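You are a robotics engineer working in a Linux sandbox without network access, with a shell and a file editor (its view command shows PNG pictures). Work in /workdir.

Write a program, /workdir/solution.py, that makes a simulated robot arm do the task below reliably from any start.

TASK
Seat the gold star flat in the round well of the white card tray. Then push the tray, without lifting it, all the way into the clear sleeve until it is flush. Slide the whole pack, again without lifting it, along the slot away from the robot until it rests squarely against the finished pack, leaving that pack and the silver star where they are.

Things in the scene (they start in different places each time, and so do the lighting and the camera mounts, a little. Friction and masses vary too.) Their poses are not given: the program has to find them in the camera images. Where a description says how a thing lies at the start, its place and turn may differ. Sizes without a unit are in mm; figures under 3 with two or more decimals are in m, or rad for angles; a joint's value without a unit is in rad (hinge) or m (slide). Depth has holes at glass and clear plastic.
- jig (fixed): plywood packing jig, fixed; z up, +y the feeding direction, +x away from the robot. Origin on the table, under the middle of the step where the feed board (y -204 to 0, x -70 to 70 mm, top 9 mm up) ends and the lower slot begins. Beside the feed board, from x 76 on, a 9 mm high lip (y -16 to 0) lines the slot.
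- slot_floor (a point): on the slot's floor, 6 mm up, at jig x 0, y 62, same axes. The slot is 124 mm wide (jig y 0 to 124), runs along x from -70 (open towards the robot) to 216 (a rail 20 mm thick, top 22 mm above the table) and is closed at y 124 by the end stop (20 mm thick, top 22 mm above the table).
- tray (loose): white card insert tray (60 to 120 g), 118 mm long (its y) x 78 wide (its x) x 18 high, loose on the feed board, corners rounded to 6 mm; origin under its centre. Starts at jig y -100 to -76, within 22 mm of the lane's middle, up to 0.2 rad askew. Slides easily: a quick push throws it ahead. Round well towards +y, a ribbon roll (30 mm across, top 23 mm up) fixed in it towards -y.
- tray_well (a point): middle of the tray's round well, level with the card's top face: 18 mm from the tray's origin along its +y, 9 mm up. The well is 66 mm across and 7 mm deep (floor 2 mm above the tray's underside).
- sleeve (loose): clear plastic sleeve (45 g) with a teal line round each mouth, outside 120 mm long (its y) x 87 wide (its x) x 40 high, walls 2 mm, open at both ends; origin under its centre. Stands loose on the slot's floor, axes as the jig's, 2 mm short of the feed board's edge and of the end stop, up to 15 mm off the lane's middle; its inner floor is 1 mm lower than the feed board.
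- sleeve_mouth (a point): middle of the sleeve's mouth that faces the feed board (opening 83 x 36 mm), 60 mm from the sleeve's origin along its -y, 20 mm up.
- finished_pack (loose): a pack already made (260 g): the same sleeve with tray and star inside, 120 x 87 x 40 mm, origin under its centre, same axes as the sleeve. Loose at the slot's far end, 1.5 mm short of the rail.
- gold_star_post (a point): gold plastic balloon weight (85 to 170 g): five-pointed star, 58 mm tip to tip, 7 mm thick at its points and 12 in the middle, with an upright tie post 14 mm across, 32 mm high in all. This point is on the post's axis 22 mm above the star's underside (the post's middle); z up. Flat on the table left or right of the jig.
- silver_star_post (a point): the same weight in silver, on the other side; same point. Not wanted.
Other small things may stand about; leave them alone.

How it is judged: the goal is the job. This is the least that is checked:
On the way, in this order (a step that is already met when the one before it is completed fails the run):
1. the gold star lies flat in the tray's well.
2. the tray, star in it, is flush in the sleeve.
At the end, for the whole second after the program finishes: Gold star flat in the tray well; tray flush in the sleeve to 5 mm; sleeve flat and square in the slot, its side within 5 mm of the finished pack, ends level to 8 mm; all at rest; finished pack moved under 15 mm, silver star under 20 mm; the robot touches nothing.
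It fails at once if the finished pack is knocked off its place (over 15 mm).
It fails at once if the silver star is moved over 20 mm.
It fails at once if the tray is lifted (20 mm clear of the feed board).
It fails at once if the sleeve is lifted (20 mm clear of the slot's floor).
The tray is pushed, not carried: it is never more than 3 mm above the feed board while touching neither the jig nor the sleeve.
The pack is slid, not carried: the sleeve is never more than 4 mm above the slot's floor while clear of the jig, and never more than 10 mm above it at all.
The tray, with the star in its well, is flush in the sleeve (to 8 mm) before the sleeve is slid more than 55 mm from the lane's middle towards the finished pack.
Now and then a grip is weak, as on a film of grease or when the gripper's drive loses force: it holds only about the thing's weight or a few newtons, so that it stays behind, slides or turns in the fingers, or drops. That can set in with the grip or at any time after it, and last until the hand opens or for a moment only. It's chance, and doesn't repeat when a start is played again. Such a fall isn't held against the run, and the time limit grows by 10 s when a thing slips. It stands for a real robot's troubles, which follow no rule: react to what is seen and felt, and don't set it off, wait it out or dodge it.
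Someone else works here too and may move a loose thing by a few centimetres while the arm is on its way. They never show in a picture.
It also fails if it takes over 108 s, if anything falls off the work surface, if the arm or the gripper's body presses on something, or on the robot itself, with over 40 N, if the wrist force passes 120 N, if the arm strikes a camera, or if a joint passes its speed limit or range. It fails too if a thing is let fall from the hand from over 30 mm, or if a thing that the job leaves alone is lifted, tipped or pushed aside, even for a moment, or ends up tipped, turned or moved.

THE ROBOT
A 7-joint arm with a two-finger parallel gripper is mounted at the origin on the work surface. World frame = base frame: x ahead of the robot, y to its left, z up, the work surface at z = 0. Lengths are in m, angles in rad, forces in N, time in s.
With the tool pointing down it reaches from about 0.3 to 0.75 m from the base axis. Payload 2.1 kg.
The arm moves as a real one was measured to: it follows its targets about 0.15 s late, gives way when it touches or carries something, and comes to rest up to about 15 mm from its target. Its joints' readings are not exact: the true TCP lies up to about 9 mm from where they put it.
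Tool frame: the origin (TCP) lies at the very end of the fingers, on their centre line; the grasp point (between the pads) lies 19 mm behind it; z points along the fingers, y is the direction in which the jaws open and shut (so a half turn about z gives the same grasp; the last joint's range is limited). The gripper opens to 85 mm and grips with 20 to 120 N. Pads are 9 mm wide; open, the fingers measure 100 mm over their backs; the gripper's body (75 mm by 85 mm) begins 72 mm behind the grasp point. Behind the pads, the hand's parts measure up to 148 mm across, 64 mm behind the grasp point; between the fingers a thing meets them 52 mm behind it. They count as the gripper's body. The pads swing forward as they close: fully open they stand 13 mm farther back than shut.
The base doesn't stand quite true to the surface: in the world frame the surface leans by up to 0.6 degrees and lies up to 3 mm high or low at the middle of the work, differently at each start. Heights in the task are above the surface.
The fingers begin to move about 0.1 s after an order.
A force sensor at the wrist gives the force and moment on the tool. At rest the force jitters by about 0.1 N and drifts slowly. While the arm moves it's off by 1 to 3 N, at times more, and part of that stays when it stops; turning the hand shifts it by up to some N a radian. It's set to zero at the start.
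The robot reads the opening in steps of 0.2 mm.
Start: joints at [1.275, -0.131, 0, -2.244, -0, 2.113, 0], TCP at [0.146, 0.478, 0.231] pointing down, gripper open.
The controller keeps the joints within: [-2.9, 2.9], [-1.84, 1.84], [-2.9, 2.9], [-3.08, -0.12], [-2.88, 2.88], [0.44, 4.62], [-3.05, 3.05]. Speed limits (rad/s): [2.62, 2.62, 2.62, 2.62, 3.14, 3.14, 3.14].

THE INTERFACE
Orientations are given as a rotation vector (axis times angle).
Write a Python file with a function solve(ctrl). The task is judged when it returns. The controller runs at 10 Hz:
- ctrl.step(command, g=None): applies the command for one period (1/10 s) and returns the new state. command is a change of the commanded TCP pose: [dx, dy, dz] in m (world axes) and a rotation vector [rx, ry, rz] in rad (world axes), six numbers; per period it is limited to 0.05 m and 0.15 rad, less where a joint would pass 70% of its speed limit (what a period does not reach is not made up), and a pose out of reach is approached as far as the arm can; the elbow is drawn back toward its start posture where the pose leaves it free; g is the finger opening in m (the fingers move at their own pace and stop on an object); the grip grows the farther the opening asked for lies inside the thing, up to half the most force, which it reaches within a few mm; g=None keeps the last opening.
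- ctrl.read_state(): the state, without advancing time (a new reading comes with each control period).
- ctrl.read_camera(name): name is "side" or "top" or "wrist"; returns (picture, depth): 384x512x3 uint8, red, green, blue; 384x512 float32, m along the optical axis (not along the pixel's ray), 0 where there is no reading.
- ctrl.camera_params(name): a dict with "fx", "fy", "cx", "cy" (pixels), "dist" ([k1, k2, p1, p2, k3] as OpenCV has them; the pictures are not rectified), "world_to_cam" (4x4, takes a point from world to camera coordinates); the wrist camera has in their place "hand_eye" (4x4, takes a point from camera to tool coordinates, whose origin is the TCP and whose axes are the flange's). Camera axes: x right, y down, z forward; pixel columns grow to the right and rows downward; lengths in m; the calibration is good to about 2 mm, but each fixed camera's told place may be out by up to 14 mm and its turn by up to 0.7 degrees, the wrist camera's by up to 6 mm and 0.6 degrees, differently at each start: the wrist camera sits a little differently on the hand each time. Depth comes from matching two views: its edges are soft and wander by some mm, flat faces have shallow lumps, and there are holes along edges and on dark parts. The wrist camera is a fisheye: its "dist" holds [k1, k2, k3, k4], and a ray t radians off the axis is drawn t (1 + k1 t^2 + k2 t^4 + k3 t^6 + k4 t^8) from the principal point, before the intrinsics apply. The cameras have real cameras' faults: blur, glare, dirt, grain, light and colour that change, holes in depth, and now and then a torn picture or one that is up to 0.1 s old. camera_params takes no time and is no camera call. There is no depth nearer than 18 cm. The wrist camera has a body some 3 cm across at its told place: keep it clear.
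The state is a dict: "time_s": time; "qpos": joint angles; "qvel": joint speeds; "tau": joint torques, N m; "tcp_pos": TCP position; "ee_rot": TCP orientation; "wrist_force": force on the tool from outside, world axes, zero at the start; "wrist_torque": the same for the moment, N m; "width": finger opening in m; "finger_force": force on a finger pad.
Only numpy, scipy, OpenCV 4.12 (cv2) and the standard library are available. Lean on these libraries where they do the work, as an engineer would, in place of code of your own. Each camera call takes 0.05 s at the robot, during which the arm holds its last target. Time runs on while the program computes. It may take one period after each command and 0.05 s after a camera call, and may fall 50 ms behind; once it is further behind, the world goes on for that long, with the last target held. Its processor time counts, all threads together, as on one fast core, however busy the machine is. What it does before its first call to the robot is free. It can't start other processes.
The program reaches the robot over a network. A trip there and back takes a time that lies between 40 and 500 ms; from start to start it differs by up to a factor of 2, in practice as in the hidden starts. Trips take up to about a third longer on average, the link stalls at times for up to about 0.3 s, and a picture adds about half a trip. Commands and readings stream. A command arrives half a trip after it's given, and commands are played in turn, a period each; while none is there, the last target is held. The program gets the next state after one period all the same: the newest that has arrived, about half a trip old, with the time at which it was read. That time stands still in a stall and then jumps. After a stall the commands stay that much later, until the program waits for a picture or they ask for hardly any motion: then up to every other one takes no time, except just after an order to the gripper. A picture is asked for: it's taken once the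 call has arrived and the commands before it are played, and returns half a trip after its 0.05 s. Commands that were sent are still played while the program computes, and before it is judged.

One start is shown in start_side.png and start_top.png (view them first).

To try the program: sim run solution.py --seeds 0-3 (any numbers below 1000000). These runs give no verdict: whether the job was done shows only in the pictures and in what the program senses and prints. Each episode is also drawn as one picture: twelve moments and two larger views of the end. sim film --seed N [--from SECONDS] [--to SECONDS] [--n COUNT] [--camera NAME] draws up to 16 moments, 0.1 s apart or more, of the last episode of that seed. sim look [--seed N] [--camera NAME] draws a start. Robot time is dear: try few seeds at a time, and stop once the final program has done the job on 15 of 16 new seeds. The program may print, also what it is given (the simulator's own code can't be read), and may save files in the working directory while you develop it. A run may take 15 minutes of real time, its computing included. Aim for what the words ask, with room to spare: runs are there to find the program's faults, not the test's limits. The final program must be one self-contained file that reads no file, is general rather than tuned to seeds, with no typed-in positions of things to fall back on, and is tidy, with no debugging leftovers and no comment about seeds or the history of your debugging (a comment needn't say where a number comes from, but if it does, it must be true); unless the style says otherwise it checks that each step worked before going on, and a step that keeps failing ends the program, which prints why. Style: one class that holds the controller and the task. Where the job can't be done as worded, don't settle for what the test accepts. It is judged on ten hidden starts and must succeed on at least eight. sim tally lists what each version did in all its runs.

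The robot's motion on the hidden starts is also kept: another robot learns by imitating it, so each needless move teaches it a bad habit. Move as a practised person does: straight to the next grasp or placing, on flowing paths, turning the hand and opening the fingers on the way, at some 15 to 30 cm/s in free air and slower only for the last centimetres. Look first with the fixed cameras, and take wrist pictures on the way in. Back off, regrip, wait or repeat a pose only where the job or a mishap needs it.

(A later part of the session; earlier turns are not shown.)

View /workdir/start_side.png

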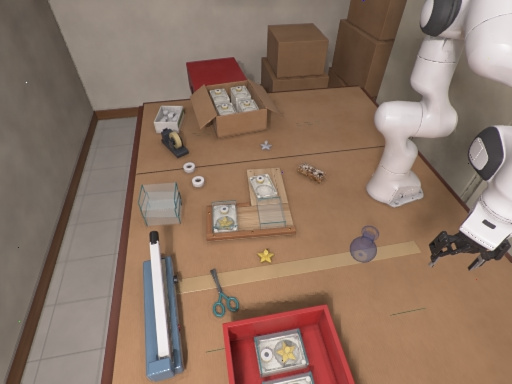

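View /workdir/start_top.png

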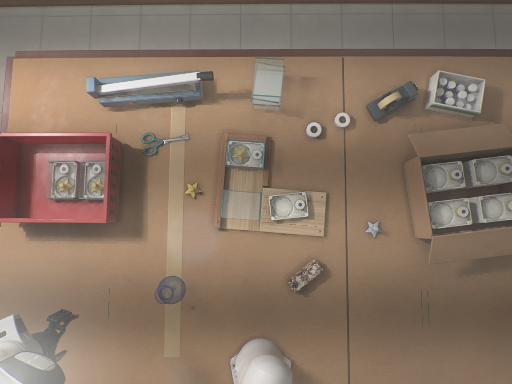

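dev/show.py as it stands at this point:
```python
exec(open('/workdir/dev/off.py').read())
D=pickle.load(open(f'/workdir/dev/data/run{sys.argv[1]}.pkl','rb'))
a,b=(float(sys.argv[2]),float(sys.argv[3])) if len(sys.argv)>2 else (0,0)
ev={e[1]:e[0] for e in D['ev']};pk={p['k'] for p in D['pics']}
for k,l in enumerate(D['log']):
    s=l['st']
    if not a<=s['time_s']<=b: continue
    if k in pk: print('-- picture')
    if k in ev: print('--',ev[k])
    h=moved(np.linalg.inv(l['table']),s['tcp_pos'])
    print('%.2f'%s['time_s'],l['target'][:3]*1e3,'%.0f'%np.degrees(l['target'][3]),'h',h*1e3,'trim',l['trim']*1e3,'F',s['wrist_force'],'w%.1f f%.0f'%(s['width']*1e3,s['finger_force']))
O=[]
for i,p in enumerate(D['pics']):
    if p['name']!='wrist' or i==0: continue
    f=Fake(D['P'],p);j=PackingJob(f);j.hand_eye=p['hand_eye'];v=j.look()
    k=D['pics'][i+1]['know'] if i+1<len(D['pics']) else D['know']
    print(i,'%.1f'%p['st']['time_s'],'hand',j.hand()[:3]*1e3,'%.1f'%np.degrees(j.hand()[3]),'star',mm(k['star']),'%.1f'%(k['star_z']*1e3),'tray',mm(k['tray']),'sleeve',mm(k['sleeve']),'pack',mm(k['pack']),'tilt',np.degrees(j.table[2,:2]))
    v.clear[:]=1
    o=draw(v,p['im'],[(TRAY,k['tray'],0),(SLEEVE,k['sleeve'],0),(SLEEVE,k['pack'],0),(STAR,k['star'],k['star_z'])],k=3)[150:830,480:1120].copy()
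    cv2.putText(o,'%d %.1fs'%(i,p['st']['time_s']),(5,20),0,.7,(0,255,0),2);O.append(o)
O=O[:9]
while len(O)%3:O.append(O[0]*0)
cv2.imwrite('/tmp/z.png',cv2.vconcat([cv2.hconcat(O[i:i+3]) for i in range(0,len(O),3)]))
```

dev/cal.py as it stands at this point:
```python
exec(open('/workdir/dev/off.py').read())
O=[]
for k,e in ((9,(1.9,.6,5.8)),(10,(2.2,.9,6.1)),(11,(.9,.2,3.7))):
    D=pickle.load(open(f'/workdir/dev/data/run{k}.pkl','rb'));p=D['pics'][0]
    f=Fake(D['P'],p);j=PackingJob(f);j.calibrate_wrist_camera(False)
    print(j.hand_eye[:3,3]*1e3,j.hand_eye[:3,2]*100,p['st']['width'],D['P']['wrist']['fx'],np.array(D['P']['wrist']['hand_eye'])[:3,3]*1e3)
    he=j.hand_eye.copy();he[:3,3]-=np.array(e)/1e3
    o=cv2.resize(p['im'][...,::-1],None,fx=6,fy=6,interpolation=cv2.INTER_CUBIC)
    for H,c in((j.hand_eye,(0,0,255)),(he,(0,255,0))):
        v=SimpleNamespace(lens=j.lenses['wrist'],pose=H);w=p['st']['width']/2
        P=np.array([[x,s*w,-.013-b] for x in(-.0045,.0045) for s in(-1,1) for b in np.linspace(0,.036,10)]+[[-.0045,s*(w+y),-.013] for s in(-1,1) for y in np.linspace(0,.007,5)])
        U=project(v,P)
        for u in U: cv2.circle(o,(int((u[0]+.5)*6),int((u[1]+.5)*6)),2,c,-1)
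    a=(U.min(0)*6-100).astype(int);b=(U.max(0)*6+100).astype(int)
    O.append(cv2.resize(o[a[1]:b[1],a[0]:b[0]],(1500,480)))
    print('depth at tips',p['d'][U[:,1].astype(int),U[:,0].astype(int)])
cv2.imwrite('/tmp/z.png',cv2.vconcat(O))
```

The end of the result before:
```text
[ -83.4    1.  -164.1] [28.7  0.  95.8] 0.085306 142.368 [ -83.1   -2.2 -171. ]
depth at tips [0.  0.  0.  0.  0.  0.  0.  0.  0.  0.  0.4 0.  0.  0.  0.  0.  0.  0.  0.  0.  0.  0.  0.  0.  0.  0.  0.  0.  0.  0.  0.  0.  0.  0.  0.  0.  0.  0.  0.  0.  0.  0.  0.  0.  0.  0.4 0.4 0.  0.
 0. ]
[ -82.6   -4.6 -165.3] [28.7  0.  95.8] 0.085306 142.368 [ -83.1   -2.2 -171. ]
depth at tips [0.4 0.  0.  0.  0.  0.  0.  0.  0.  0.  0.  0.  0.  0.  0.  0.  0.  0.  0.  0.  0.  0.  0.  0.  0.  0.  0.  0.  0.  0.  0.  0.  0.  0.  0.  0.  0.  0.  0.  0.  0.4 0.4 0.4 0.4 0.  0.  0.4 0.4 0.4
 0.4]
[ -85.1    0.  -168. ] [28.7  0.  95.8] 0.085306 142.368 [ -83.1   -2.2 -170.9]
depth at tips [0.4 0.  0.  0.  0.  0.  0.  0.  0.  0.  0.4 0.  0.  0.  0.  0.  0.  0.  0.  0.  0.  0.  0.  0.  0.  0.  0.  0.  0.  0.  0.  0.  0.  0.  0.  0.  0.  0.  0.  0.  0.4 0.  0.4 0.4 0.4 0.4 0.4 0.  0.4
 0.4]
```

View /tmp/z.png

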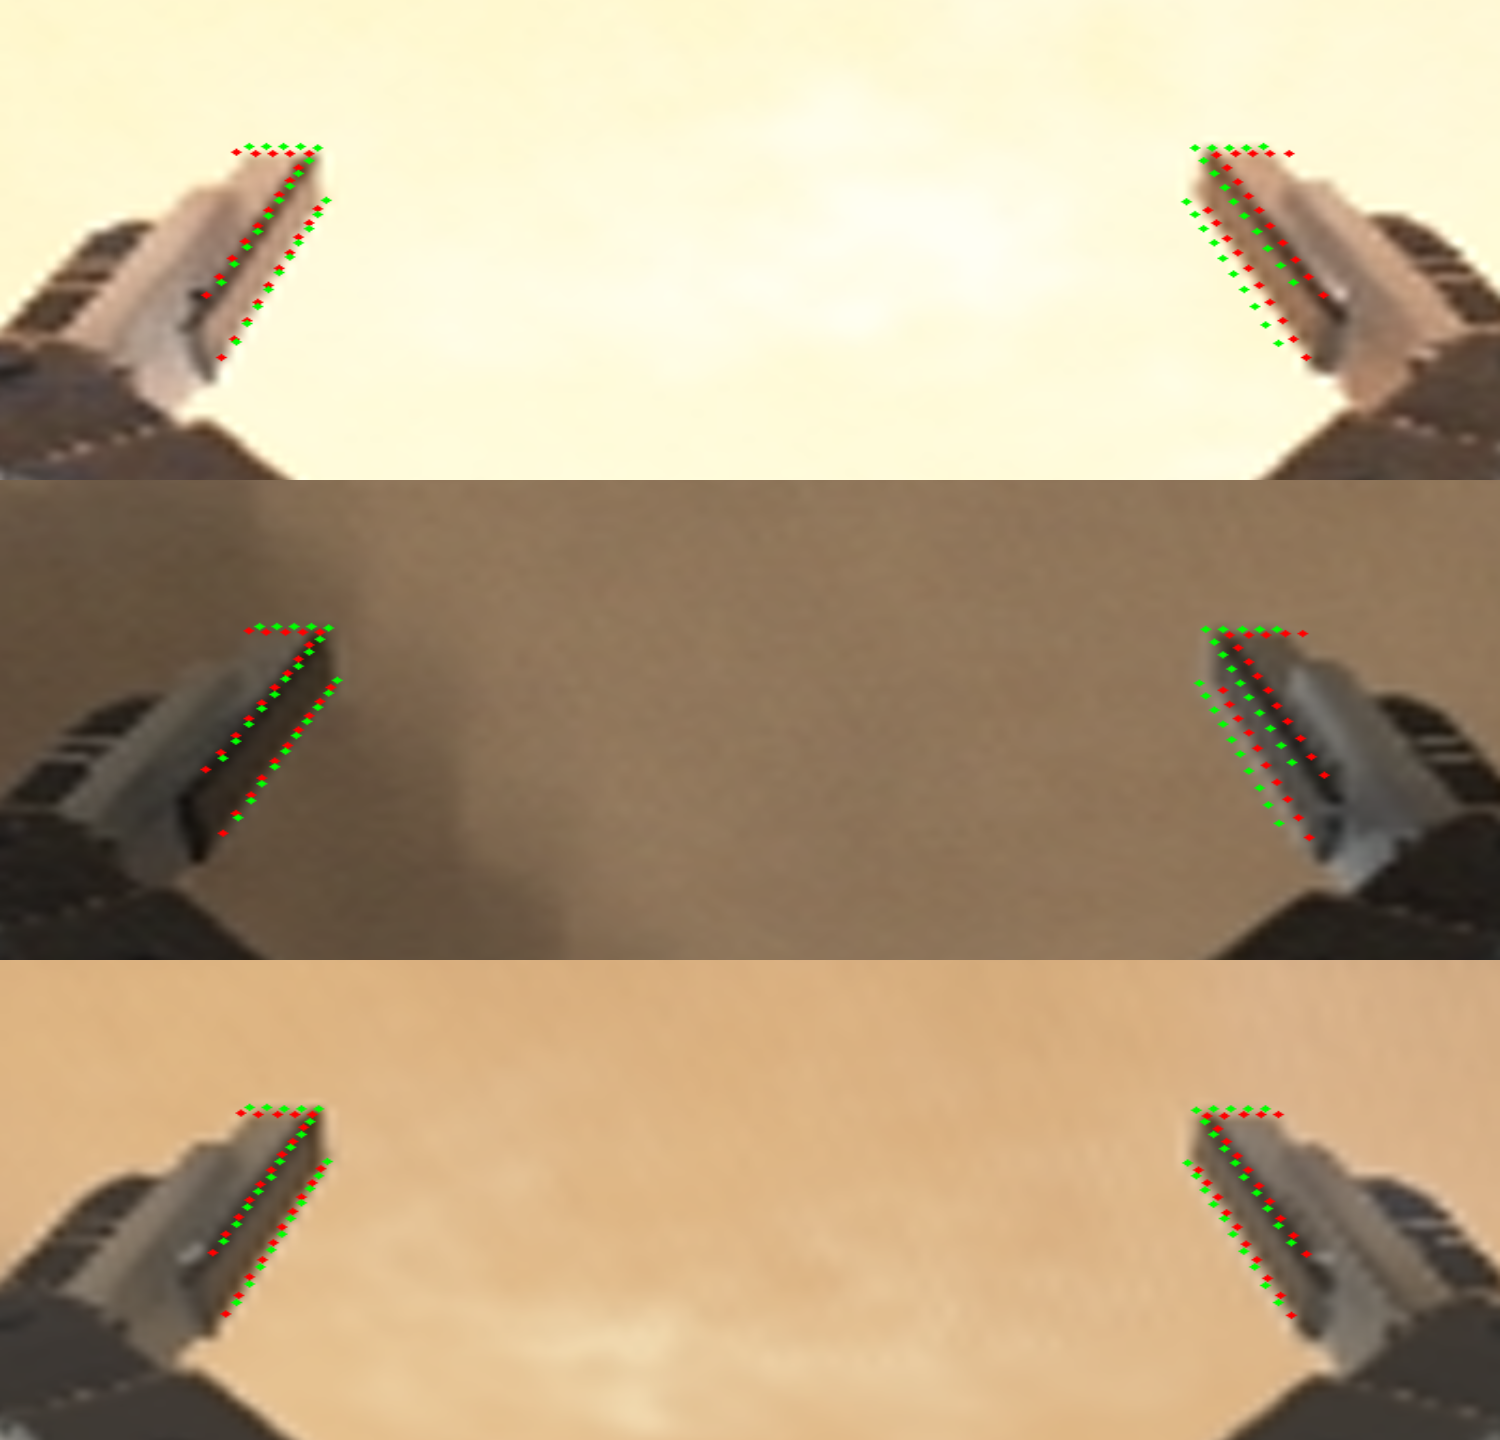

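```bash
cd /workdir; cat dev/looks.py | head -30; sim look --seed 1 --camera wrist; ls pics | head -80
```

```text
exec(open('dev/off.py').read())
P,log,pics=pickle.load(open('dev/data/probe0.pkl','rb'))
pics=[dict(name=n,im=im,d=d,st=s) for n,im,d,s,_ in pics]
f=Fake(P,pics[0]);j=PackingJob(f)
O=[]
for seed,i in [(s,s) for s in range(1,7)]+[(s,s+2) for s in range(7,55)]:
    im=cv2.imread(f'pics/look_{i}.png')[...,::-1].copy()
    f.pic=dict(pics[0],im=im);v=j.look('top')
    # no depth in these pictures: stand in for the holes by colour
    c=[]
    pl=v.pale
    t0,ts=search(v,v.pale,TRAY,np.array([.42,-.07,0]),.14,np.pi/2,.12);ok=j.find_tray(v,t0*[1,1,0]+[.02,-.02,0],.07,np.pi/2);tray=j.tray;ts=ts if ok and np.hypot(*(tray-t0)[:2])<.003 else 0
    sc=[j.find_roll(v,compose(tray,0,0,a))[1] for a in(0,np.pi)]
    tray=compose(tray,0,0,np.pi*np.argmax(sc))
    pack,_=search(v,v.pale,SLEEVE,np.array([.62,.08,0]),.1,.2,.12)
    cv2.fillConvexPoly(v.clear,cv2.convexHull(project(v,silhouette(v,SLEEVE,pack,0)[0])).astype(np.int32),0.);v.clear[:,:108]=0
    star,ss=search(v,v.gold,STAR,WORK_CENTRE,.48,np.pi/5,.1)
    cl=v.clear.copy();u=project(v,np.r_[star[:2],0][None])[0];cv2.circle(v.clear,(int(u[0]),int(u[1])),14,0.,-1)
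    s2=search(v,v.gold,STAR,WORK_CENTRE,.48,np.pi/5,.1)[1];v.clear[:]=1
    print(seed,'tray %.2f roll %.2f %.2f star %.2f next %.2f'%(ts,max(sc),min(sc),ss,s2),mm(tray),mm(star))
    O.append(cv2.resize(draw(v,im,[(TRAY,tray,0),(STAR,star,0),(ROLL_CORE,compose(tray,0,ROLL_Y),0)],k=2)[300:520,220:800],None,fx=.68,fy=.68,interpolation=cv2.INTER_AREA))
cv2.imwrite('/tmp/z.png',cv2.vconcat([cv2.hconcat(O[i:i+5]) for i in range(0,50,5)]))
picture: /workdir/pics/look_57.png
film_10_0.png
film_10_1.png
film_10_2.png
film_13_0.png
film_13_1.png
film_13_2.png
film_1_3.png
film_2_3.png
film_3_3.png
film_4_11.png
film_5_11.png
film_6_11.png
film_7_6.png
look_1.png
look_10.png
look_11.png
look_12.png
look_13.png
look_14.png
look_15.png
look_16.png
look_17.png
look_18.png
look_19.png
look_2.png
look_20.png
look_21.png
look_22.png
look_23.png
look_24.png
look_25.png
look_26.png
look_27.png
look_28.png
look_29.png
look_3.png
look_30.png
look_31.png
look_32.png
look_33.png
look_34.png
look_35.png
look_36.png
look_37.png
look_38.png
look_39.png
look_4.png
look_40.png
look_41.png
look_42.png
look_43.png
look_44.png
look_45.png
look_46.png
look_47.png
look_48.png
look_49.png
look_5.png
look_50.png
look_51.png
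look_52.png
look_53.png
look_54.png
look_55.png
look_56.png
look_57.png
look_6.png
look_7.png
look_8.png
look_9.png
part_0_3.png
```

```bash
cd /workdir; for s in $(seq 0 39); do f=$(sim look --seed $s --camera wrist | sed 's/picture: //'); cp $f dev/data/w$s.png; done; python3 -c "
import cv2;print(cv2.imread('dev/data/w1.png').shape)"
cat > dev/cal2.py <<'E'
exec(open('/workdir/dev/off.py').read())
D=pickle.load(open(f'/workdir/dev/data/run9.pkl','rb'));p0=D['pics'][0]
def est(p,P=D['P']):
    j=PackingJob(Fake(P,p));h=j.hand_eye[:3,3].copy();r=j.calibrate_wrist_camera(False)
    return (j.hand_eye[:3,3]-h)*1e3 if r is None else np.full(3,np.nan)
E=[]
for s in range(40):
    e=est(dict(p0,im=cv2.imread(f'/workdir/dev/data/w{s}.png')[...,::-1].copy()));E.append(e);print(s,e)
print('mean',np.nanmean(E,0),'sd',np.nanstd(E,0))
for k,t in((9,(-2.2,2.6,1.1)),(10,(-1.7,-3.3,-.4)),(11,(-3,2,-.7))):
    d=pickle.load(open(f'/workdir/dev/data/run{k}.pkl','rb'));print(k,est(d['pics'][0],d['P']),'truth',t)
E
python3 dev/cal2.py
```

```text
(384, 512, 3)
0 [-0.2  3.2  7.1]
1 [ 0.4 -2.4  5.6]
2 [-2.1  2.2  2.9]
3 [2.8 1.6 5.4]
4 [ 3.5  1.8 -0.8]
5 [6.6 2.8 1.5]
6 [2.5 2.9 7.8]
7 [ 2.2 -0.3  4.5]
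8 [ 1.1 -1.1  4.8]
9 [2.5 3.9 4.6]
10 [-1.  -2.4  0.3]
11 [-2.3  3.3  0.8]
12 [4.8 1.  8.4]
13 [2.3 4.5 6.2]
14 [-0.2  2.9  4.6]
15 [ 3.4 -3.8  8.5]
16 [-0.7  0.6  6.4]
17 [ 6.1 -0.   7.6]
18 [-0.8  2.4  8.2]
19 [ 0.9 -1.8  2.6]
20 [2.6 1.7 5.5]
21 [4.  1.6 5. ]
22 [0.4 2.  0.7]
23 [1.1 1.7 9.5]
24 [ 7.1 -3.1  3.1]
25 [ 0.  -2.   4.8]
26 [-2.3  0.1  5.2]
27 [2.9 4.8 2.2]
28 [ 5.1 -1.5  1.5]
29 [-0.7  2.   6.3]
30 [-0.6  1.7  1.3]
31 [5.3 5.5 3.5]
32 [2.8 0.3 5.5]
33 [7.7 1.1 2.1]
34 [-1.1 -1.2  5. ]
35 [-1.2  2.9  0.3]
36 [ 3.   3.8 -0. ]
37 [ 1.  -0.4  0. ]
38 [-0.2  2.6  4.9]
39 [4.3 4.  3. ]
mean [1.8 1.2 4.2] sd [2.6 2.3 2.7]
9 [-0.3  3.2  6.9] truth (-2.2, 2.6, 1.1)
10 [ 0.5 -2.4  5.7] truth (-1.7, -3.3, -0.4)
11 [-2.1  2.2  3. ] truth (-3, 2, -0.7)
```

```bash
cd /workdir; python3 - <<'E'
import pickle,numpy as np
np.set_printoptions(precision=1,suppress=True,linewidth=200)
for r in (4,5,6,7,8):
    D=pickle.load(open(f'dev/data/run{r}.pkl','rb'));L=D['log']
    g=None
    for k,l in enumerate(L):
        if l['g'] is not None and l['g']!=g:
            g=l['g']
            if g<.03: print(r,'g',g,[(round(m['st']['width']*1e3,1),round(m['st']['finger_force'])) for m in L[k+2:k+12]], 'later',[(round(m['st']['width']*1e3,1),round(m['st']['finger_force'])) for m in L[k+15:k+35:6]])
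E
python3 dev/show.py 7 7.5 12 | head -50
```

```text
4 g 0.0 [(42.0, 0), (42.0, 0), (41.5, 0), (28.5, 0), (17.2, 0), (9.3, 59), (9.3, 59), (9.3, 59), (9.3, 59), (9.3, 59)] later [(9.3, 59), (9.3, 59), (9.3, 59), (9.3, 59)]
4 g 0.022 [(42.0, 0), (39.6, 0), (26.1, 59), (26.1, 59), (26.1, 59), (26.1, 59), (26.1, 59), (26.1, 59), (26.1, 59), (26.1, 59)] later [(26.1, 59), (26.1, 59), (26.1, 60), (26.1, 60)]
5 g 0.0 [(41.5, 0), (26.1, 0), (14.8, 0), (9.1, 59), (9.1, 59), (9.1, 59), (9.1, 59), (9.1, 59), (9.1, 59), (9.1, 59)] later [(9.1, 59), (9.1, 59), (9.1, 59), (9.1, 59)]
5 g 0.022 [(42.0, 0), (42.0, 0), (25.4, 59), (25.4, 59), (25.4, 59), (25.4, 59), (25.4, 59), (25.4, 59), (25.4, 59), (25.4, 59)] later [(25.4, 59), (25.4, 59), (25.4, 59), (25.4, 59)]
6 g 0.0 [(42.0, 0), (39.6, 0), (24.8, 0), (11.5, 36), (9.9, 59), (9.9, 59), (9.9, 59), (9.9, 59), (9.9, 59), (9.9, 59)] later [(9.9, 59), (9.9, 59), (9.9, 59), (9.9, 59)]
6 g 0.022 [(42.0, 0), (37.3, 0), (26.1, 60), (26.1, 60), (26.1, 60), (26.1, 60), (26.1, 60), (26.1, 60), (26.1, 59), (26.1, 59)] later [(26.1, 59), (26.1, 59), (38.0, 1), (38.0, 0)]
7 g 0.0 [(42.0, 0), (40.7, 0), (31.2, 0), (11.5, 36), (10.2, 59), (10.2, 59), (10.2, 59), (10.2, 59), (10.2, 59), (10.2, 59)] later [(10.2, 59), (10.2, 65), (10.2, 65), (10.2, 65)]
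7 g 0.022 [(42.0, 0), (42.0, 0), (25.9, 59), (25.9, 59), (25.9, 59), (25.9, 59), (25.9, 59), (25.9, 59), (25.9, 59), (25.9, 59)] later [(25.9, 59), (25.9, 59), (38.0, 0), (38.0, 0)]
8 g 0.0 [(42.0, 0), (41.5, 0), (24.8, 0), (14.8, 1), (8.8, 58), (5.1, 0), (0.0, 0), (0.0, 0), (0.0, 0), (1.3, 0)] later [(38.0, 0), (38.0, 0), (41.8, 0), (42.0, 0)]
8 g 0.0 [(42.0, 0), (34.9, 0), (17.5, 1), (10.2, 59), (10.2, 59), (10.2, 59), (10.2, 59), (10.2, 59), (10.2, 59), (10.2, 59)] later [(10.2, 59), (10.2, 59), (10.2, 59), (10.2, 59)]
8 g 0.022 [(42.0, 0), (37.3, 0), (25.9, 59), (25.9, 59), (25.9, 59), (25.9, 59), (25.9, 59), (25.9, 59), (25.9, 59), (25.9, 59)] later [(25.9, 59), (25.9, 59), (38.0, 0), (38.0, 0)]
7.58 [ 565.8 -366.7   16. ] -2 h [ 566.6 -366.9   21.2] trim [ 2.1 -1.8  1.3] F [-0.3 -0.2  0.1] w42.0 f0
7.67 [ 565.8 -366.7   16. ] -2 h [ 566.7 -367.    21.2] trim [ 1.9 -1.7  1.1] F [-0.3 -0.3  0.1] w42.0 f0
7.78 [ 565.8 -366.7   16. ] -2 h [ 566.5 -366.8   20.1] trim [ 1.7 -1.6  0.9] F [-0.6 -0.1  0. ] w42.0 f0
7.88 [ 565.8 -366.7   16. ] -2 h [ 566.2 -366.8   18.3] trim [ 1.7 -1.6  0.9] F [-0.4 -0.4 -0. ] w42.0 f0
7.98 [ 565.8 -366.7   16. ] -2 h [ 566.1 -366.8   16.8] trim [ 1.7 -1.6  0.9] F [-0.2 -0.4 -0.1] w42.0 f0
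8.07 [ 565.8 -366.7   16. ] -2 h [ 566.2 -366.9   16.6] trim [ 1.7 -1.6  0.9] F [-0.2 -0.3  0.2] w40.7 f0
8.14 [ 565.8 -366.7   16. ] -2 h [ 566.2 -367.    16.5] trim [ 1.7 -1.6  0.9] F [-0.2 -0.3  0.3] w31.2 f0
8.28 [ 565.8 -366.7   16. ] -2 h [ 566.2 -367.1   16.4] trim [ 1.7 -1.6  0.9] F [-2.2  2.2  6.9] w11.5 f36
-- place_star
8.35 [ 565.8 -366.7   17.3] -2 h [ 566.5 -367.1   16.7] trim [ 1.7 -1.6  0.9] F [-0.1 -0.3  1.6] w10.2 f59
8.48 [ 565.8 -366.7   22.7] -2 h [ 566.5 -367.1   16.6] trim [ 1.5 -1.5  0.7] F [-0.4  0.1  2.5] w10.2 f59
8.58 [ 565.8 -366.7   33.3] -2 h [ 566.5 -367.1   16.6] trim [ 1.4 -1.4  0.6] F [-0.5  0.2  2.2] w10.2 f59
8.68 [ 565.8 -366.7   48. ] -2 h [ 566.5 -367.1   16.6] trim [ 1.3 -1.3  0.5] F [-0.2 -0.1  1.7] w10.2 f59
8.73 [ 565.3 -365.9   63.1] -2 h [ 566.5 -367.1   16.6] trim [ 1.2 -1.3  0.5] F [ 0.1 -0.5  0.8] w10.2 f59
8.88 [ 563.2 -362.3   75. ] -4 h [ 566.9 -367.3   17.6] trim [ 1.2 -1.3  0.7] F [-0.  -0.2 -2.5] w10.2 f59
8.96 [ 558.6 -354.3   82. ] -8 h [ 567.9 -367.9   21.8] trim [ 1.  -1.2  0.8] F [-0.5 -0.2 -3.2] w10.2 f59
9.07 [ 567.9 -367.9   21.8] -8 h [ 569.3 -368.5   34.8] trim [0. 0. 0.] F [ 0.1 -0.5 -2.6] w10.2 f59
9.12 [ 567.9 -367.9   21.8] -8 h [ 569.8 -368.6   44.7] trim [0. 0. 0.] F [ 0.3 -1.2 -2.3] w10.2 f59
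9.28 [ 567.9 -367.9   21.8] -8 h [ 569.6 -367.1   72.2] trim [0. 0. 0.] F [ 0.3 -1.3 -0.2] w10.2 f59
-- place_star
9.38 [ 567.9 -367.9   23.1] -8 h [ 568.7 -362.9   79.9] trim [0. 0. 0.] F [-0.  -0.1  3.2] w10.2 f59
9.43 [ 567.9 -367.9   28.4] -8 h [ 566.  -359.8   76.5] trim [ -0.   -1.4 -12. ] F [-0.2  1.1  3.9] w10.2 f59
9.58 [ 567.9 -367.9   39.1] -8 h [ 559.3 -360.5   32.6] trim [  0.6  -3.6 -12. ] F [ 0.  -0.6 -3.9] w10.2 f59
9.62 [ 567.9 -367.8   53.7] -8 h [ 559.  -361.7   23. ] trim [  0.6  -3.6 -12. ] F [-1.1 -0.6 -4.9] w10.2 f59
9.78 [ 567.  -366.4   68.2] -8 h [ 564.6 -365.6   17.5] trim [ 3.  -4.3 -8.7] F [ 0.1 -0.7 -1.2] w10.2 f65
9.88 [ 563.9 -361.    78.6] -11 h [ 566.4 -367.7   19.4] trim [ 3.  -3.7 -5.1] F [-0.1 -0.1 -2.1] w10.2 f65
9.93 [ 557.9 -350.6   83.7] -15 h [ 566.6 -368.9   20.2] trim [ 2.6 -2.8 -2.9] F [-0.5 -0.4 -2.5] w10.2 f65
10.02 [ 549.6 -336.5   85. ] -22 h [ 568.  -371.2   24. ] trim [ 2.2 -1.7 -1.2] F [-0.7 -0.1 -2.4] w10.2 f65
10.17 [ 540.7 -321.2   85. ] -29 h [ 572.7 -373.    44.9] trim [ 1.6 -0.5 -1.9] F [ 0.6 -1.2 -1.9] w10.2 f65
10.28 [ 531.8 -305.9   85. ] -35 h [ 573.8 -370.4   65.7] trim [ 1.6 -0.5 -1.9] F [ 0.5 -1.4 -0.5] w10.2 f65
10.37 [ 522.9 -290.5   85. ] -42 h [ 572.7 -364.2   78. ] trim [ 1.6 -0.5 -1.9] F [ 0.4 -2.1  0.4] w10.2 f65
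10.45 [ 513.9 -275.2   85. ] -49 h [ 566.3 -352.4   81.6] trim [ 1.6 -0.5 -1.9] F [-0.1 -1.3 -0.4] w10.2 f65
10.58 [ 505.  -259.9   85. ] -56 h [ 552.9 -325.9   79. ] trim [ 1.6 -0.5 -1.9] F [ 0.3 -0.  -1.5] w10.2 f65
10.68 [ 496.1 -244.6   85. ] -63 h [ 544.3 -309.3   76.3] trim [ 1.6 -0.5 -1.9] F [ 0.4  0.8 -2.5] w10.2 f65
10.77 [ 487.2 -229.2   85. ] -70 h [ 535.5 -295.    75.3] trim [ 1.6 -0.5 -1.9] F [ 0.2  0.3 -1.9] w10.2 f65
10.88 [ 478.2 -213.9   85. ] -77 h [ 524.9 -279.2   75.7] trim [ 1.6 -0.5 -1.9] F [-0.8 -0.3 -1.2] w10.2 f65
10.97 [ 469.7 -199.3   85. ] -83 h [ 516.1 -265.4   76.4] trim [ 1.6 -0.5 -1.9] F [-0.4  0.2 -1.3] w10.2 f65
11.02 [ 462.8 -187.4   85. ] -89 h [ 511.3 -257.5   76.6] trim [ 1.6 -0.5 -1.9] F [-0.6 -0.2 -1.1] w10.2 f65
11.18 [ 458.5 -180.1   85. ] -92 h [ 495.9 -230.4   76.5] trim [ 1.6 -0.5 -1.9] F [-0.4 -0.3 -1.5] w10.2 f65
11.23 [ 456.8 -177.2   85. ] -93 h [ 491.3 -222.2   76.4] trim [ 1.6 -0.5 -1.9] F [-0.4 -0.3 -1.5] w10.2 f65
11.35 [ 456.5 -176.6   85. ] -93 h [ 480.9 -203.7   76.2] trim [ 1.6 -0.5 -1.9] F [-1.2 -0.1 -2.2] w10.2 f65
11.48 [ 456.5 -176.6   85. ] -93 h [ 469.8 -185.7   76.6] trim [ 1.6 -0.5 -1.9] F [-0.7  0.6 -1.6] w10.2 f65
11.57 [ 456.5 -176.6   85. ] -93 h [ 463.3 -178.4   77.4] trim [ 1.6 -0.5 -1.9] F [-0.3  1.  -1.9] w10.2 f65
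2 5.6 hand [ 558.4 -352.8   78.7] -18.5 star [ 565.8 -366.7  -22.4] 0.0 tray [ 457.  -168.6   -3.4] sleeve [478.  -24.   -4.3] pack [645.5 -39.8  -4.3] tilt [0.6 0.2]
3 12.0 hand [ 457.1 -175.2   78.8] -93.0 star [ 456.9 -175.2   31.5] 62.4 tray [ 450.2 -173.4   -3.1] sleeve [478.  -24.   -4.3] pack [645.5 -39.8  -4.3] tilt [ 1.  -0.1]
4 15.3 hand [ 453.2 -155.8   26.9] -93.0 star [ 452.1 -155.1  -39.7] 11.0 tray [ 450.7 -173.3   -2.7] sleeve [478.  -24.   -4.3] pack [645.5 -39.8  -4.3] tilt [ 1. -0.]
5 17.7 hand [ 449.1 -209.3   23.9] -92.9 star [ 452.1 -155.1  -39.7] 11.0 tray [ 461.3 -126.7   -5.6] sleeve [470.7 -30.1  -5.6] pack [645.5 -39.8  -4.3] tilt [ 0.9 -0.1]
6 20.3 hand [ 455.4 -161.8   22.9] -95.3 star [ 452.1 -155.1  -39.7] 11.0 tray [ 459.9 -127.8   -5.3] sleeve [469.  -29.1  -5.8] pack [645.5 -39.8  -4.3] tilt [0.8 0. ]
7 24.0 hand [465.3 -92.   14.7] -95.8 star [ 452.1 -155.1  -39.7] 11.0 tray [551.3 -34.6  -5.7] sleeve [551.8 -34.6  -5.7] pack [637.6 -45.5  -5.3] tilt [ 0.8 -0. ]
```

```bash
cd /workdir; python3 dev/show.py 8 25.3 29 | head -40;  python3 dev/show.py 6 18 24 | head -70
```

```text
-- picture
-- push_tray
25.45 [533.5 -80.6  23.4] -83 h [533.5 -80.6  22.7] trim [1.8 1.  1.3] F [-0.5 -0.2  1.7] w38.0 f1
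25.56 [533.5 -80.8  26. ] -83 h [533.5 -80.6  22.7] trim [1.8 1.  1.3] F [-0.5 -0.2  1.6] w38.0 f1
25.62 [533.7 -82.4  30.5] -83 h [533.5 -80.6  22.7] trim [1.8 1.  1.3] F [-0.5 -0.1  1.6] w38.0 f1
25.76 [534.5 -88.2  34.9] -83 h [533.5 -80.6  22.8] trim [1.8 1.  1.3] F [-0.5  1.2  0.1] w38.0 f0
25.85 [536.  -98.5  37.1] -83 h [533.5 -80.5  23.4] trim [1.8 1.  1.3] F [-0.4  1.5 -0. ] w38.0 f0
25.96 [ 537.6 -110.1   36.2] -83 h [534.3 -82.5  25.9] trim [1.8 1.  1.3] F [-0.3  1.   0.2] w38.0 f0
26.05 [ 538.7 -118.4   32.4] -83 h [535.4 -86.3  29.2] trim [1.5 1.  1.4] F [0.  1.1 0.1] w38.0 f0
26.16 [ 539.2 -121.6   26.6] -83 h [536.2 -93.9  33.6] trim [1.2 1.  2.1] F [-0.5  1.3  0. ] w38.0 f0
26.23 [ 539.  -120.5   20.9] -83 h [ 536.  -100.6   36. ] trim [1.2 1.  2.1] F [0.1 1.3 0.2] w38.0 f0
26.36 [ 538.5 -116.2   17.2] -83 h [ 535.2 -116.3   37.6] trim [1.2 1.  2.1] F [-0.7  0.3  0.5] w38.0 f0
26.46 [ 537.7 -109.7   15.8] -83 h [ 536.2 -125.5   34. ] trim [1.2 1.  2.1] F [-0.7 -0.1  0.5] w38.0 f0
26.55 [ 536.7 -102.    15.5] -83 h [ 535.8 -127.2   27.6] trim [2. 1. 1.] F [-0.9 -1.   0. ] w38.0 f0
26.62 [535.7 -94.1  15.5] -83 h [ 535.2 -124.    22.6] trim [2.7 1.  1. ] F [-0.9  0.2 -0.6] w38.0 f0
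26.70 [534.7 -86.1  15.5] -83 h [ 535.8 -117.5   17.9] trim [3.4 1.  1.5] F [-1.1  0.7 -0.6] w38.0 f0
26.79 [533.7 -78.2  15.5] -83 h [ 536.9 -110.2   16.2] trim [3.6 1.  1.7] F [-1.1  0.7  0.3] w38.0 f0
26.95 [532.7 -70.2  15.5] -83 h [ 539.2 -101.    15.9] trim [3.2 1.  1.7] F [-1.3 -2.2  2.8] w38.0 f2
27.04 [531.7 -62.3  15.5] -83 h [539.9 -97.7  16. ] trim [2.1 1.  1.4] F [-1.1 -5.6  2.6] w38.0 f4
27.14 [530.7 -54.4  15.5] -83 h [540.1 -93.1  16.1] trim [2.1 1.  1.4] F [-1.1 -5.   2.4] w38.0 f3
27.25 [529.7 -46.4  15.5] -83 h [539.8 -87.2  16.2] trim [1.1 1.  1.1] F [-1.  -5.1  2.5] w38.0 f3
27.35 [528.8 -38.5  15.5] -83 h [539.2 -79.7  16.2] trim [1.1 1.  1.1] F [-1.  -5.1  2.8] w38.0 f3
27.44 [527.8 -30.8  15.5] -84 h [538.3 -72.7  16.3] trim [1.1 1.  1.1] F [-0.5 -7.   2.7] w38.0 f4
27.55 [526.9 -23.8  15.5] -84 h [537.  -67.   16.4] trim [0.2 1.  1.1] F [-0.5 -8.7  3. ] w38.0 f5
27.62 [526.2 -18.2  15.5] -84 h [536.2 -62.7  16.5] trim [0.2 1.  1.1] F [ 0.1 -8.5  3.4] w38.0 f5
27.73 [525.7 -13.9  15.5] -84 h [535.3 -54.5  16.9] trim [-0.5  1.   0.9] F [-0.2 -8.   2.3] w38.0 f4
27.80 [525.3 -10.3  15.5] -84 h [534.5 -48.5  16.8] trim [-0.5  1.   0.9] F [-0.3 -8.3  3.6] w38.0 f5
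27.93 [524.9  -6.8  15.5] -84 h [533.2 -37.6  16.8] trim [-1.2  1.   0.6] F [ 0.5 -7.4  3.3] w38.0 f4
28.02 [524.6  -3.8  15.5] -84 h [532.5 -31.6  16.8] trim [-1.8  1.   0.4] F [ 1.  -7.1  2.9] w38.0 f4
28.12 [524.4  -1.6  15.5] -84 h [531.8 -26.6  16.7] trim [-2.3  1.   0.2] F [ 1.4 -7.1  3.2] w38.0 f4
28.25 [524.2  -0.6  15.5] -84 h [531.2 -22.3  16.7] trim [-2.8  1.   0.1] F [ 1.5 -7.5  2.9] w38.0 f4
28.34 [524.2  -0.3  15.5] -84 h [530.8 -19.8  16.7] trim [-3.2  1.   0. ] F [ 2.1 -7.5  2.9] w38.0 f4
28.46 [524.2  -0.3  15.5] -84 h [530.2 -16.8  16.6] trim [-3.5  1.  -0. ] F [ 2.  -7.6  3.2] w38.0 f4
28.53 [524.2  -0.3  15.5] -84 h [529.9 -15.3  16.6] trim [-3.5  1.  -0. ] F [ 2.2 -7.5  3.3] w38.0 f4
2 5.3 hand [ 568.2 -307.6   81.2] -5.7 star [ 584.6 -328.2   -4.1] 0.0 tray [518.1 -70.4   5. ] sleeve [505.   72.    8.6] pack [680.1  91.6   4.3] tilt [ 0.5 -0.5]
3 10.3 hand [ 583.1 -326.3  123.1] -14.3 star [ 552.3 -321.4    2. ] -0.2 tray [533.2 -92.3   5.2] sleeve [505.   72.    8.6] pack [680.1  91.6   4.3] tilt [ 0.1 -1. ]
4 12.2 hand [ 553.3 -325.2   82.3] -49.1 star [ 551.3 -322.3    2. ] -0.2 tray [533.2 -92.3   5.2] sleeve [505.   72.    8.6] pack [680.1  91.6   4.3] tilt [ 0.1 -0.9]
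5 17.2 hand [534.6 -99.5  80.7] -85.1 star [533.8 -99.   19.8] 63.2 tray [532.9 -93.6   5.3] sleeve [505.   72.    8.6] pack [680.1  91.6   4.3] tilt [ 0.2 -0.6]
6 20.4 hand [534.2 -77.5  29.7] -84.6 star [531.5 -77.3  20.3] 11.0 tray [533.  -92.2   5. ] sleeve [505.   72.    8.6] pack [680.1  91.6   4.3] tilt [ 0.1 -0.5]
7 22.8 hand [ 536.7 -128.6   24. ] -85.2 star [531.5 -77.3  20.3] 11.0 tray [529.5 -44.8   6.6] sleeve [518.4  51.6   6.6] pack [680.1  91.6   4.3] tilt [ 0.1 -0.6]
18.08 [438.3 -24.8  32.3] -97 h [445.1   6.6  27.8] trim [1.8 0.5 1.2] F [-0.1 -0.6 -0.3] w38.0 f0
18.17 [437.8 -27.9  26.5] -97 h [446.    0.9  31.4] trim [1.3 0.5 2.2] F [-0.3 -0.7 -0.5] w38.0 f0
18.27 [438.  -26.7  20.8] -97 h [447.4  -9.7  34.5] trim [1.3 0.5 2.2] F [ 0.2 -1.3  0.5] w38.0 f0
18.38 [438.5 -22.4  17.1] -97 h [445.8 -20.9  33.9] trim [1.3 0.5 2.2] F [ 0.2 -1.5  1. ] w38.0 f0
18.47 [439.4 -15.9  15.7] -97 h [442.6 -28.8  31.2] trim [1.3 0.5 2.2] F [-0.4 -2.6 -0.1] w38.0 f0
18.55 [440.3  -8.2  15.5] -97 h [439.9 -31.6  27.5] trim [0.1 0.5 1.7] F [-0.8 -2.6  0.4] w38.0 f0
18.67 [441.3  -0.3  15.5] -97 h [436.5 -28.   21.9] trim [-0.1  0.5  1.6] F [-0.5 -1.5 -0.9] w38.0 f0
18.77 [442.3   7.7  15.5] -97 h [436.2 -23.6  19.3] trim [0.7 0.5 1.8] F [-0.2 -1.6  0. ] w38.0 f0
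18.87 [443.3  15.6  15.5] -97 h [437.1 -19.1  18. ] trim [1.5 0.5 1.7] F [-0.2 -1.7 -0.3] w38.0 f0
18.98 [444.3  23.6  15.5] -97 h [438.3 -12.6  17.1] trim [1.9 0.5 1.4] F [-1.  -3.8  1.5] w38.0 f1
19.07 [445.3  31.5  15.5] -97 h [439.3  -6.1  17.3] trim [2.1 0.5 1.2] F [-1.4 -4.4 -0.1] w38.0 f2
19.18 [446.3  39.4  15.5] -97 h [440.3   0.3  17.2] trim [2.1 0.5 1.2] F [-1.7 -5.5  2. ] w38.0 f2
19.28 [447.3  47.4  15.5] -96 h [441.6   7.7  17.3] trim [1.8 0.5 0.8] F [-1.8 -5.5  0.7] w38.0 f2
19.37 [448.3  55.3  15.5] -96 h [442.8  14.7  17.3] trim [1.8 0.5 0.8] F [-1.7 -5.9  1.1] w38.0 f2
19.45 [449.3  63.   15.5] -96 h [444.2  21.3  17.3] trim [1.8 0.5 0.6] F [-1.9 -6.4  3.9] w38.0 f3
19.55 [450.2  69.9  15.5] -96 h [445.4  27.1  17.3] trim [1.8 0.5 0.6] F [-2.1 -8.4  2.8] w38.0 f4
19.64 [450.9  75.5  15.5] -96 h [446.1  33.   17.4] trim [1.8 0.5 0.6] F [-2.2 -8.4  3.3] w38.0 f4
19.77 [451.4  79.9  15.5] -96 h [447.3  43.4  17.7] trim [1.7 0.5 0.2] F [-2.3 -8.8  4.1] w38.0 f4
19.86 [451.8  83.5  15.5] -96 h [448.   50.8  17.7] trim [ 1.7  0.5 -0.2] F [-2.1 -8.5  2.6] w38.0 f4
19.98 [452.2  86.9  15.5] -96 h [449.3  60.1  17.6] trim [ 1.7  0.5 -0.2] F [-2.1 -8.5  3.5] w38.0 f4
20.06 [452.5  90.   15.5] -96 h [449.9  65.6  17.6] trim [ 1.6  0.5 -0.6] F [-2.  -8.1  3.3] w38.0 f4
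20.18 [452.7  92.1  15.5] -96 h [450.5  71.5  17.5] trim [ 1.6  0.5 -0.8] F [-2.2 -8.7  4.4] w38.0 f4
20.27 [452.9  93.1  15.5] -96 h [450.8  74.9  17.5] trim [ 1.7  0.5 -1. ] F [-2.3 -9.   4.4] w38.0 f4
20.38 [452.9  93.4  15.5] -96 h [451.2  78.3  17.5] trim [ 1.7  0.5 -1.1] F [-2.2 -9.   4.3] w38.0 f4
20.48 [452.9  93.4  15.5] -96 h [451.4  82.   17.2] trim [ 1.7  0.5 -1.3] F [-0.8 -7.   0. ] w38.0 f3
20.58 [452.9  93.4  15.5] -96 h [452.1  85.2  16.4] trim [ 1.7  0.5 -1.3] F [-2.6 -8.1  5.5] w38.0 f4
-- picture
-- slide_pack
21.19 [452.1  85.4  15.9] -96 h [452.1  86.   15.9] trim [2.2 0.5 1.1] F [-2.2 -8.3  4.7] w38.0 f4
21.26 [451.8  82.7  15.9] -96 h [452.1  86.   15.9] trim [2.2 0.5 1.1] F [-2.3 -8.3  4.7] w38.0 f4
21.38 [451.2  77.9  16.9] -96 h [452.1  86.   15.9] trim [2.2 0.5 1.1] F [-2.3 -8.3  4.8] w38.0 f4
21.48 [450.7  72.8  21.2] -96 h [452.   85.7  15.8] trim [2.2 0.5 1.1] F [-0.5 -2.4 -0.2] w46.4 f0
21.57 [450.3  69.5  30.4] -96 h [451.4  85.3  15.5] trim [2.2 0.5 1.1] F [ 0.1 -1.1 -0.5] w59.2 f0
21.68 [449.7  69.1  42.3] -96 h [450.9  83.6  15.1] trim [2.4 0.5 1.3] F [-0.1 -0.7 -0.2] w59.9 f0
21.77 [448.1  71.4  52. ] -93 h [451.2  80.7  15.2] trim [2.6 0.4 1.5] F [ 0.1 -0.5  0.1] w59.9 f0
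21.88 [445.2  76.1  56.8] -88 h [451.7  75.1  18.6] trim [2.6 0.5 1.7] F [-0.2 -1.7 -0.6] w59.9 f0
21.97 [441.4  82.2  58. ] -82 h [452.6  72.4  25.1] trim [2.3 0.5 1.7] F [-0.6 -1.5 -0.8] w59.9 f0
22.06 [437.3  88.9  58. ] -75 h [453.4  72.3  36. ] trim [2.3 0.5 1.7] F [ 0.2 -2.  -0. ] w59.9 f0
22.15 [433.1  95.6  58. ] -68 h [452.6  75.1  47.6] trim [2.3 0.5 1.7] F [-0.2 -1.2 -0.1] w59.9 f0
22.15 [429.  102.2  58. ] -61 h [452.6  75.1  47.6] trim [2.3 0.5 1.7] F [-0.2 -1.2 -0.1] w59.9 f0
22.39 [424.8 108.9  58. ] -54 h [443.6  85.6  59.8] trim [2.3 0.5 1.7] F [-0.2 -1.1  0.1] w59.9 f0
22.48 [420.7 115.5  58. ] -47 h [438.9  89.3  58.1] trim [ 1.4 -0.   1.1] F [-0.9 -1.1  0. ] w59.9 f0
22.56 [416.6 122.2  58. ] -41 h [437.3  90.3  57.3] trim [ 1.3 -0.2  1.3] F [ 0.1 -1.7 -0.2] w59.9 f0
22.62 [412.4 128.8  58. ] -34 h [436.6  91.   57. ] trim [1.3 0.  1.6] F [-0.1 -2.3 -0. ] w59.9 f0
22.78 [408.3 135.5  58. ] -27 h [431.6 101.   56.2] trim [1.4 0.1 1.9] F [ 0.2 -1.9 -0.5] w59.9 f0
22.88 [404.1 142.1  58. ] -20 h [426.7 110.2  56. ] trim [1.3 0.  2.3] F [ 0.8 -0.3  0.1] w59.9 f0
22.98 [400.4 148.2  57.3] -14 h [422.4 117.1  55.9] trim [ 1.  -0.2  2.7] F [-0.7 -0.8 -0.3] w59.9 f0
23.09 [397.6 152.6  54.6] -9 h [418.1 123.   55.8] trim [ 0.5 -0.4  2.8] F [-0.1 -1.3  0.1] w59.9 f0
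23.17 [396.2 154.8  49.3] -7 h [415.2 127.4  56. ] trim [ 0.3 -0.6  3. ] F [-0.1 -0.8 -0.2] w59.9 f0
23.23 [395.9 155.4  41.9] -6 h [412.9 131.3  56.2] trim [ 0.2 -0.6  3.1] F [-0.1 -0.9  0.2] w59.9 f0
23.38 [395.9 155.4  33.9] -6 h [406.5 142.1  57. ] trim [ 0.  -0.5  3.2] F [ 0.5 -0.9  0.2] w59.9 f0
23.48 [395.9 155.4  26. ] -6 h [402.7 147.6  57. ] trim [-0.1 -0.5  3.2] F [ 0.5 -0.9  0.3] w59.9 f0
23.57 [396.7 155.3  18.8] -6 h [399.3 151.8  55.4] trim [-0.3 -0.6  3.2] F [ 1.3 -0.4 -0. ] w59.9 f0
23.68 [399.6 155.   13.6] -6 h [395.6 154.   52.3] trim [-0.3 -0.5  3. ] F [-0.6 -0.2  0.5] w59.9 f0
23.77 [405.  154.4  11. ] -6 h [393.9 153.8  47.6] trim [ 0.2 -0.5  2.7] F [ 0.6 -0.5  0.8] w59.9 f0
23.89 [412.3 153.6  10.4] -6 h [392.9 153.5  39.2] trim [ 0.9 -0.2  2.7] F [ 0.6 -0.7  0.2] w59.9 f0
23.99 [420.3 152.7  10.4] -6 h [392.6 153.7  30.8] trim [1.5 0.2 2.7] F [ 0.5 -0.6 -0. ] w59.9 f0
2 3.5 hand [480.8 358.5  93.5] -31.0 star [471.7 356.5   1.3] 0.0 tray [433.1  -5.6   5.5] sleeve [463.  144.   -8.6] pack [623.1 127.4  -8.6] tilt [0.7 0.1]
3 9.3 hand [433.1 -11.7  85.3] -83.8 star [432.5  -9.6  21.7] 69.2 tray [429.7  -7.1   6.3] sleeve [463.  144.   -8.6] pack [623.1 127.4  -8.6] tilt [ 0.2 -0.1]
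4 12.4 hand [429.5   8.8  28.2] -83.8 star [427.6  10.1  20.6] 11.0 tray [430.2  -9.    5.9] sleeve [463.  144.   -8.6] pack [623.1 127.4  -8.6] tilt [0.2 0. ]
5 14.7 hand [435.7 -44.3  23.7] -84.3 star [427.6  10.1  20.6] 11.0 tray [447.3  49.   -6.7] sleeve [458.6 145.3  -6.7] pack [623.1 127.4  -8.6] tilt [ 0.2 -0.1]
6 17.3 hand [443.4  13.3  22.9] -97.3 star [427.6  10.1  20.6] 11.0 tray [446.9  47.9  -6.8] sleeve [458.7 145.6  -6.4] pack [623.1 127.4  -8.6] tilt [0.2 0.2]
7 21.0 hand [452.1  86.   15.9] -96.9 star [427.6  10.1  20.6] 11.0 tray [534.3 140.3  -6.2] sleeve [534.2 140.3  -6.2] pack [619.8 128.9  -5.6] tilt [0.2 0.1]
```

```bash
cd /workdir; cat > dev/side.py <<'E'
exec(open('/workdir/dev/off.py').read())
O=[]
for r in map(int,sys.argv[1:]):
    D=pickle.load(open(f'/workdir/dev/data/run{r}.pkl','rb'))
    for p in D['pics']:
        if p['name']!='side':continue
        j=PackingJob(Fake(D['P'],p));v=j.look('side');k=p['know']
        R=[j.find_roll(v,k[n],.03) for n in('tray','pack')]
        print(r,[((a[:2]-compose(k[n],0,ROLL_Y)[:2])*1e3,round(s,2)) for (a,s),n in zip(R,('tray','pack'))])
        o=draw(v,p['im'],[(ROLL_CORE,a,0) for a,s in R],k=5)
        u=(project(v,np.r_[(k['tray']+k['pack'])[:2]/2,.03][None])[0]*5).astype(int)
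        O.append(cv2.getRectSubPix(o,(640,440),(float(u[0]),float(u[1]))))
while len(O)%3:O.append(O[0]*0)
cv2.imwrite('/tmp/z.png',cv2.vconcat([cv2.hconcat(O[i:i+3]) for i in range(0,len(O),3)]))
E
python3 dev/side.py 4 5 6 7 8
```

View /tmp/z.png

```text
4 [(array([ 8.7, -1.8]), 0.8), (array([10.4, -2.5]), 0.81)]
5 [(array([-4.1,  9.3]), 0.79), (array([-2.5,  8.2]), 0.88)]
6 [(array([-9.5,  1.1]), 0.87), (array([-8.3,  2.1]), 0.88)]
7 [(array([12.8,  6.8]), 0.85), (array([13.3,  9.2]), 0.82)]
8 [(array([-26.7, -18.7]), 0.8), (array([-7.6, -4.4]), 0.74)]
8 [(array([-26.6, -15.8]), 0.79), (array([-8.2, -2.7]), 0.74)]
8 [(array([-8.1, -2.9]), 0.78), (array([-8.2, -2. ]), 0.77)]
```

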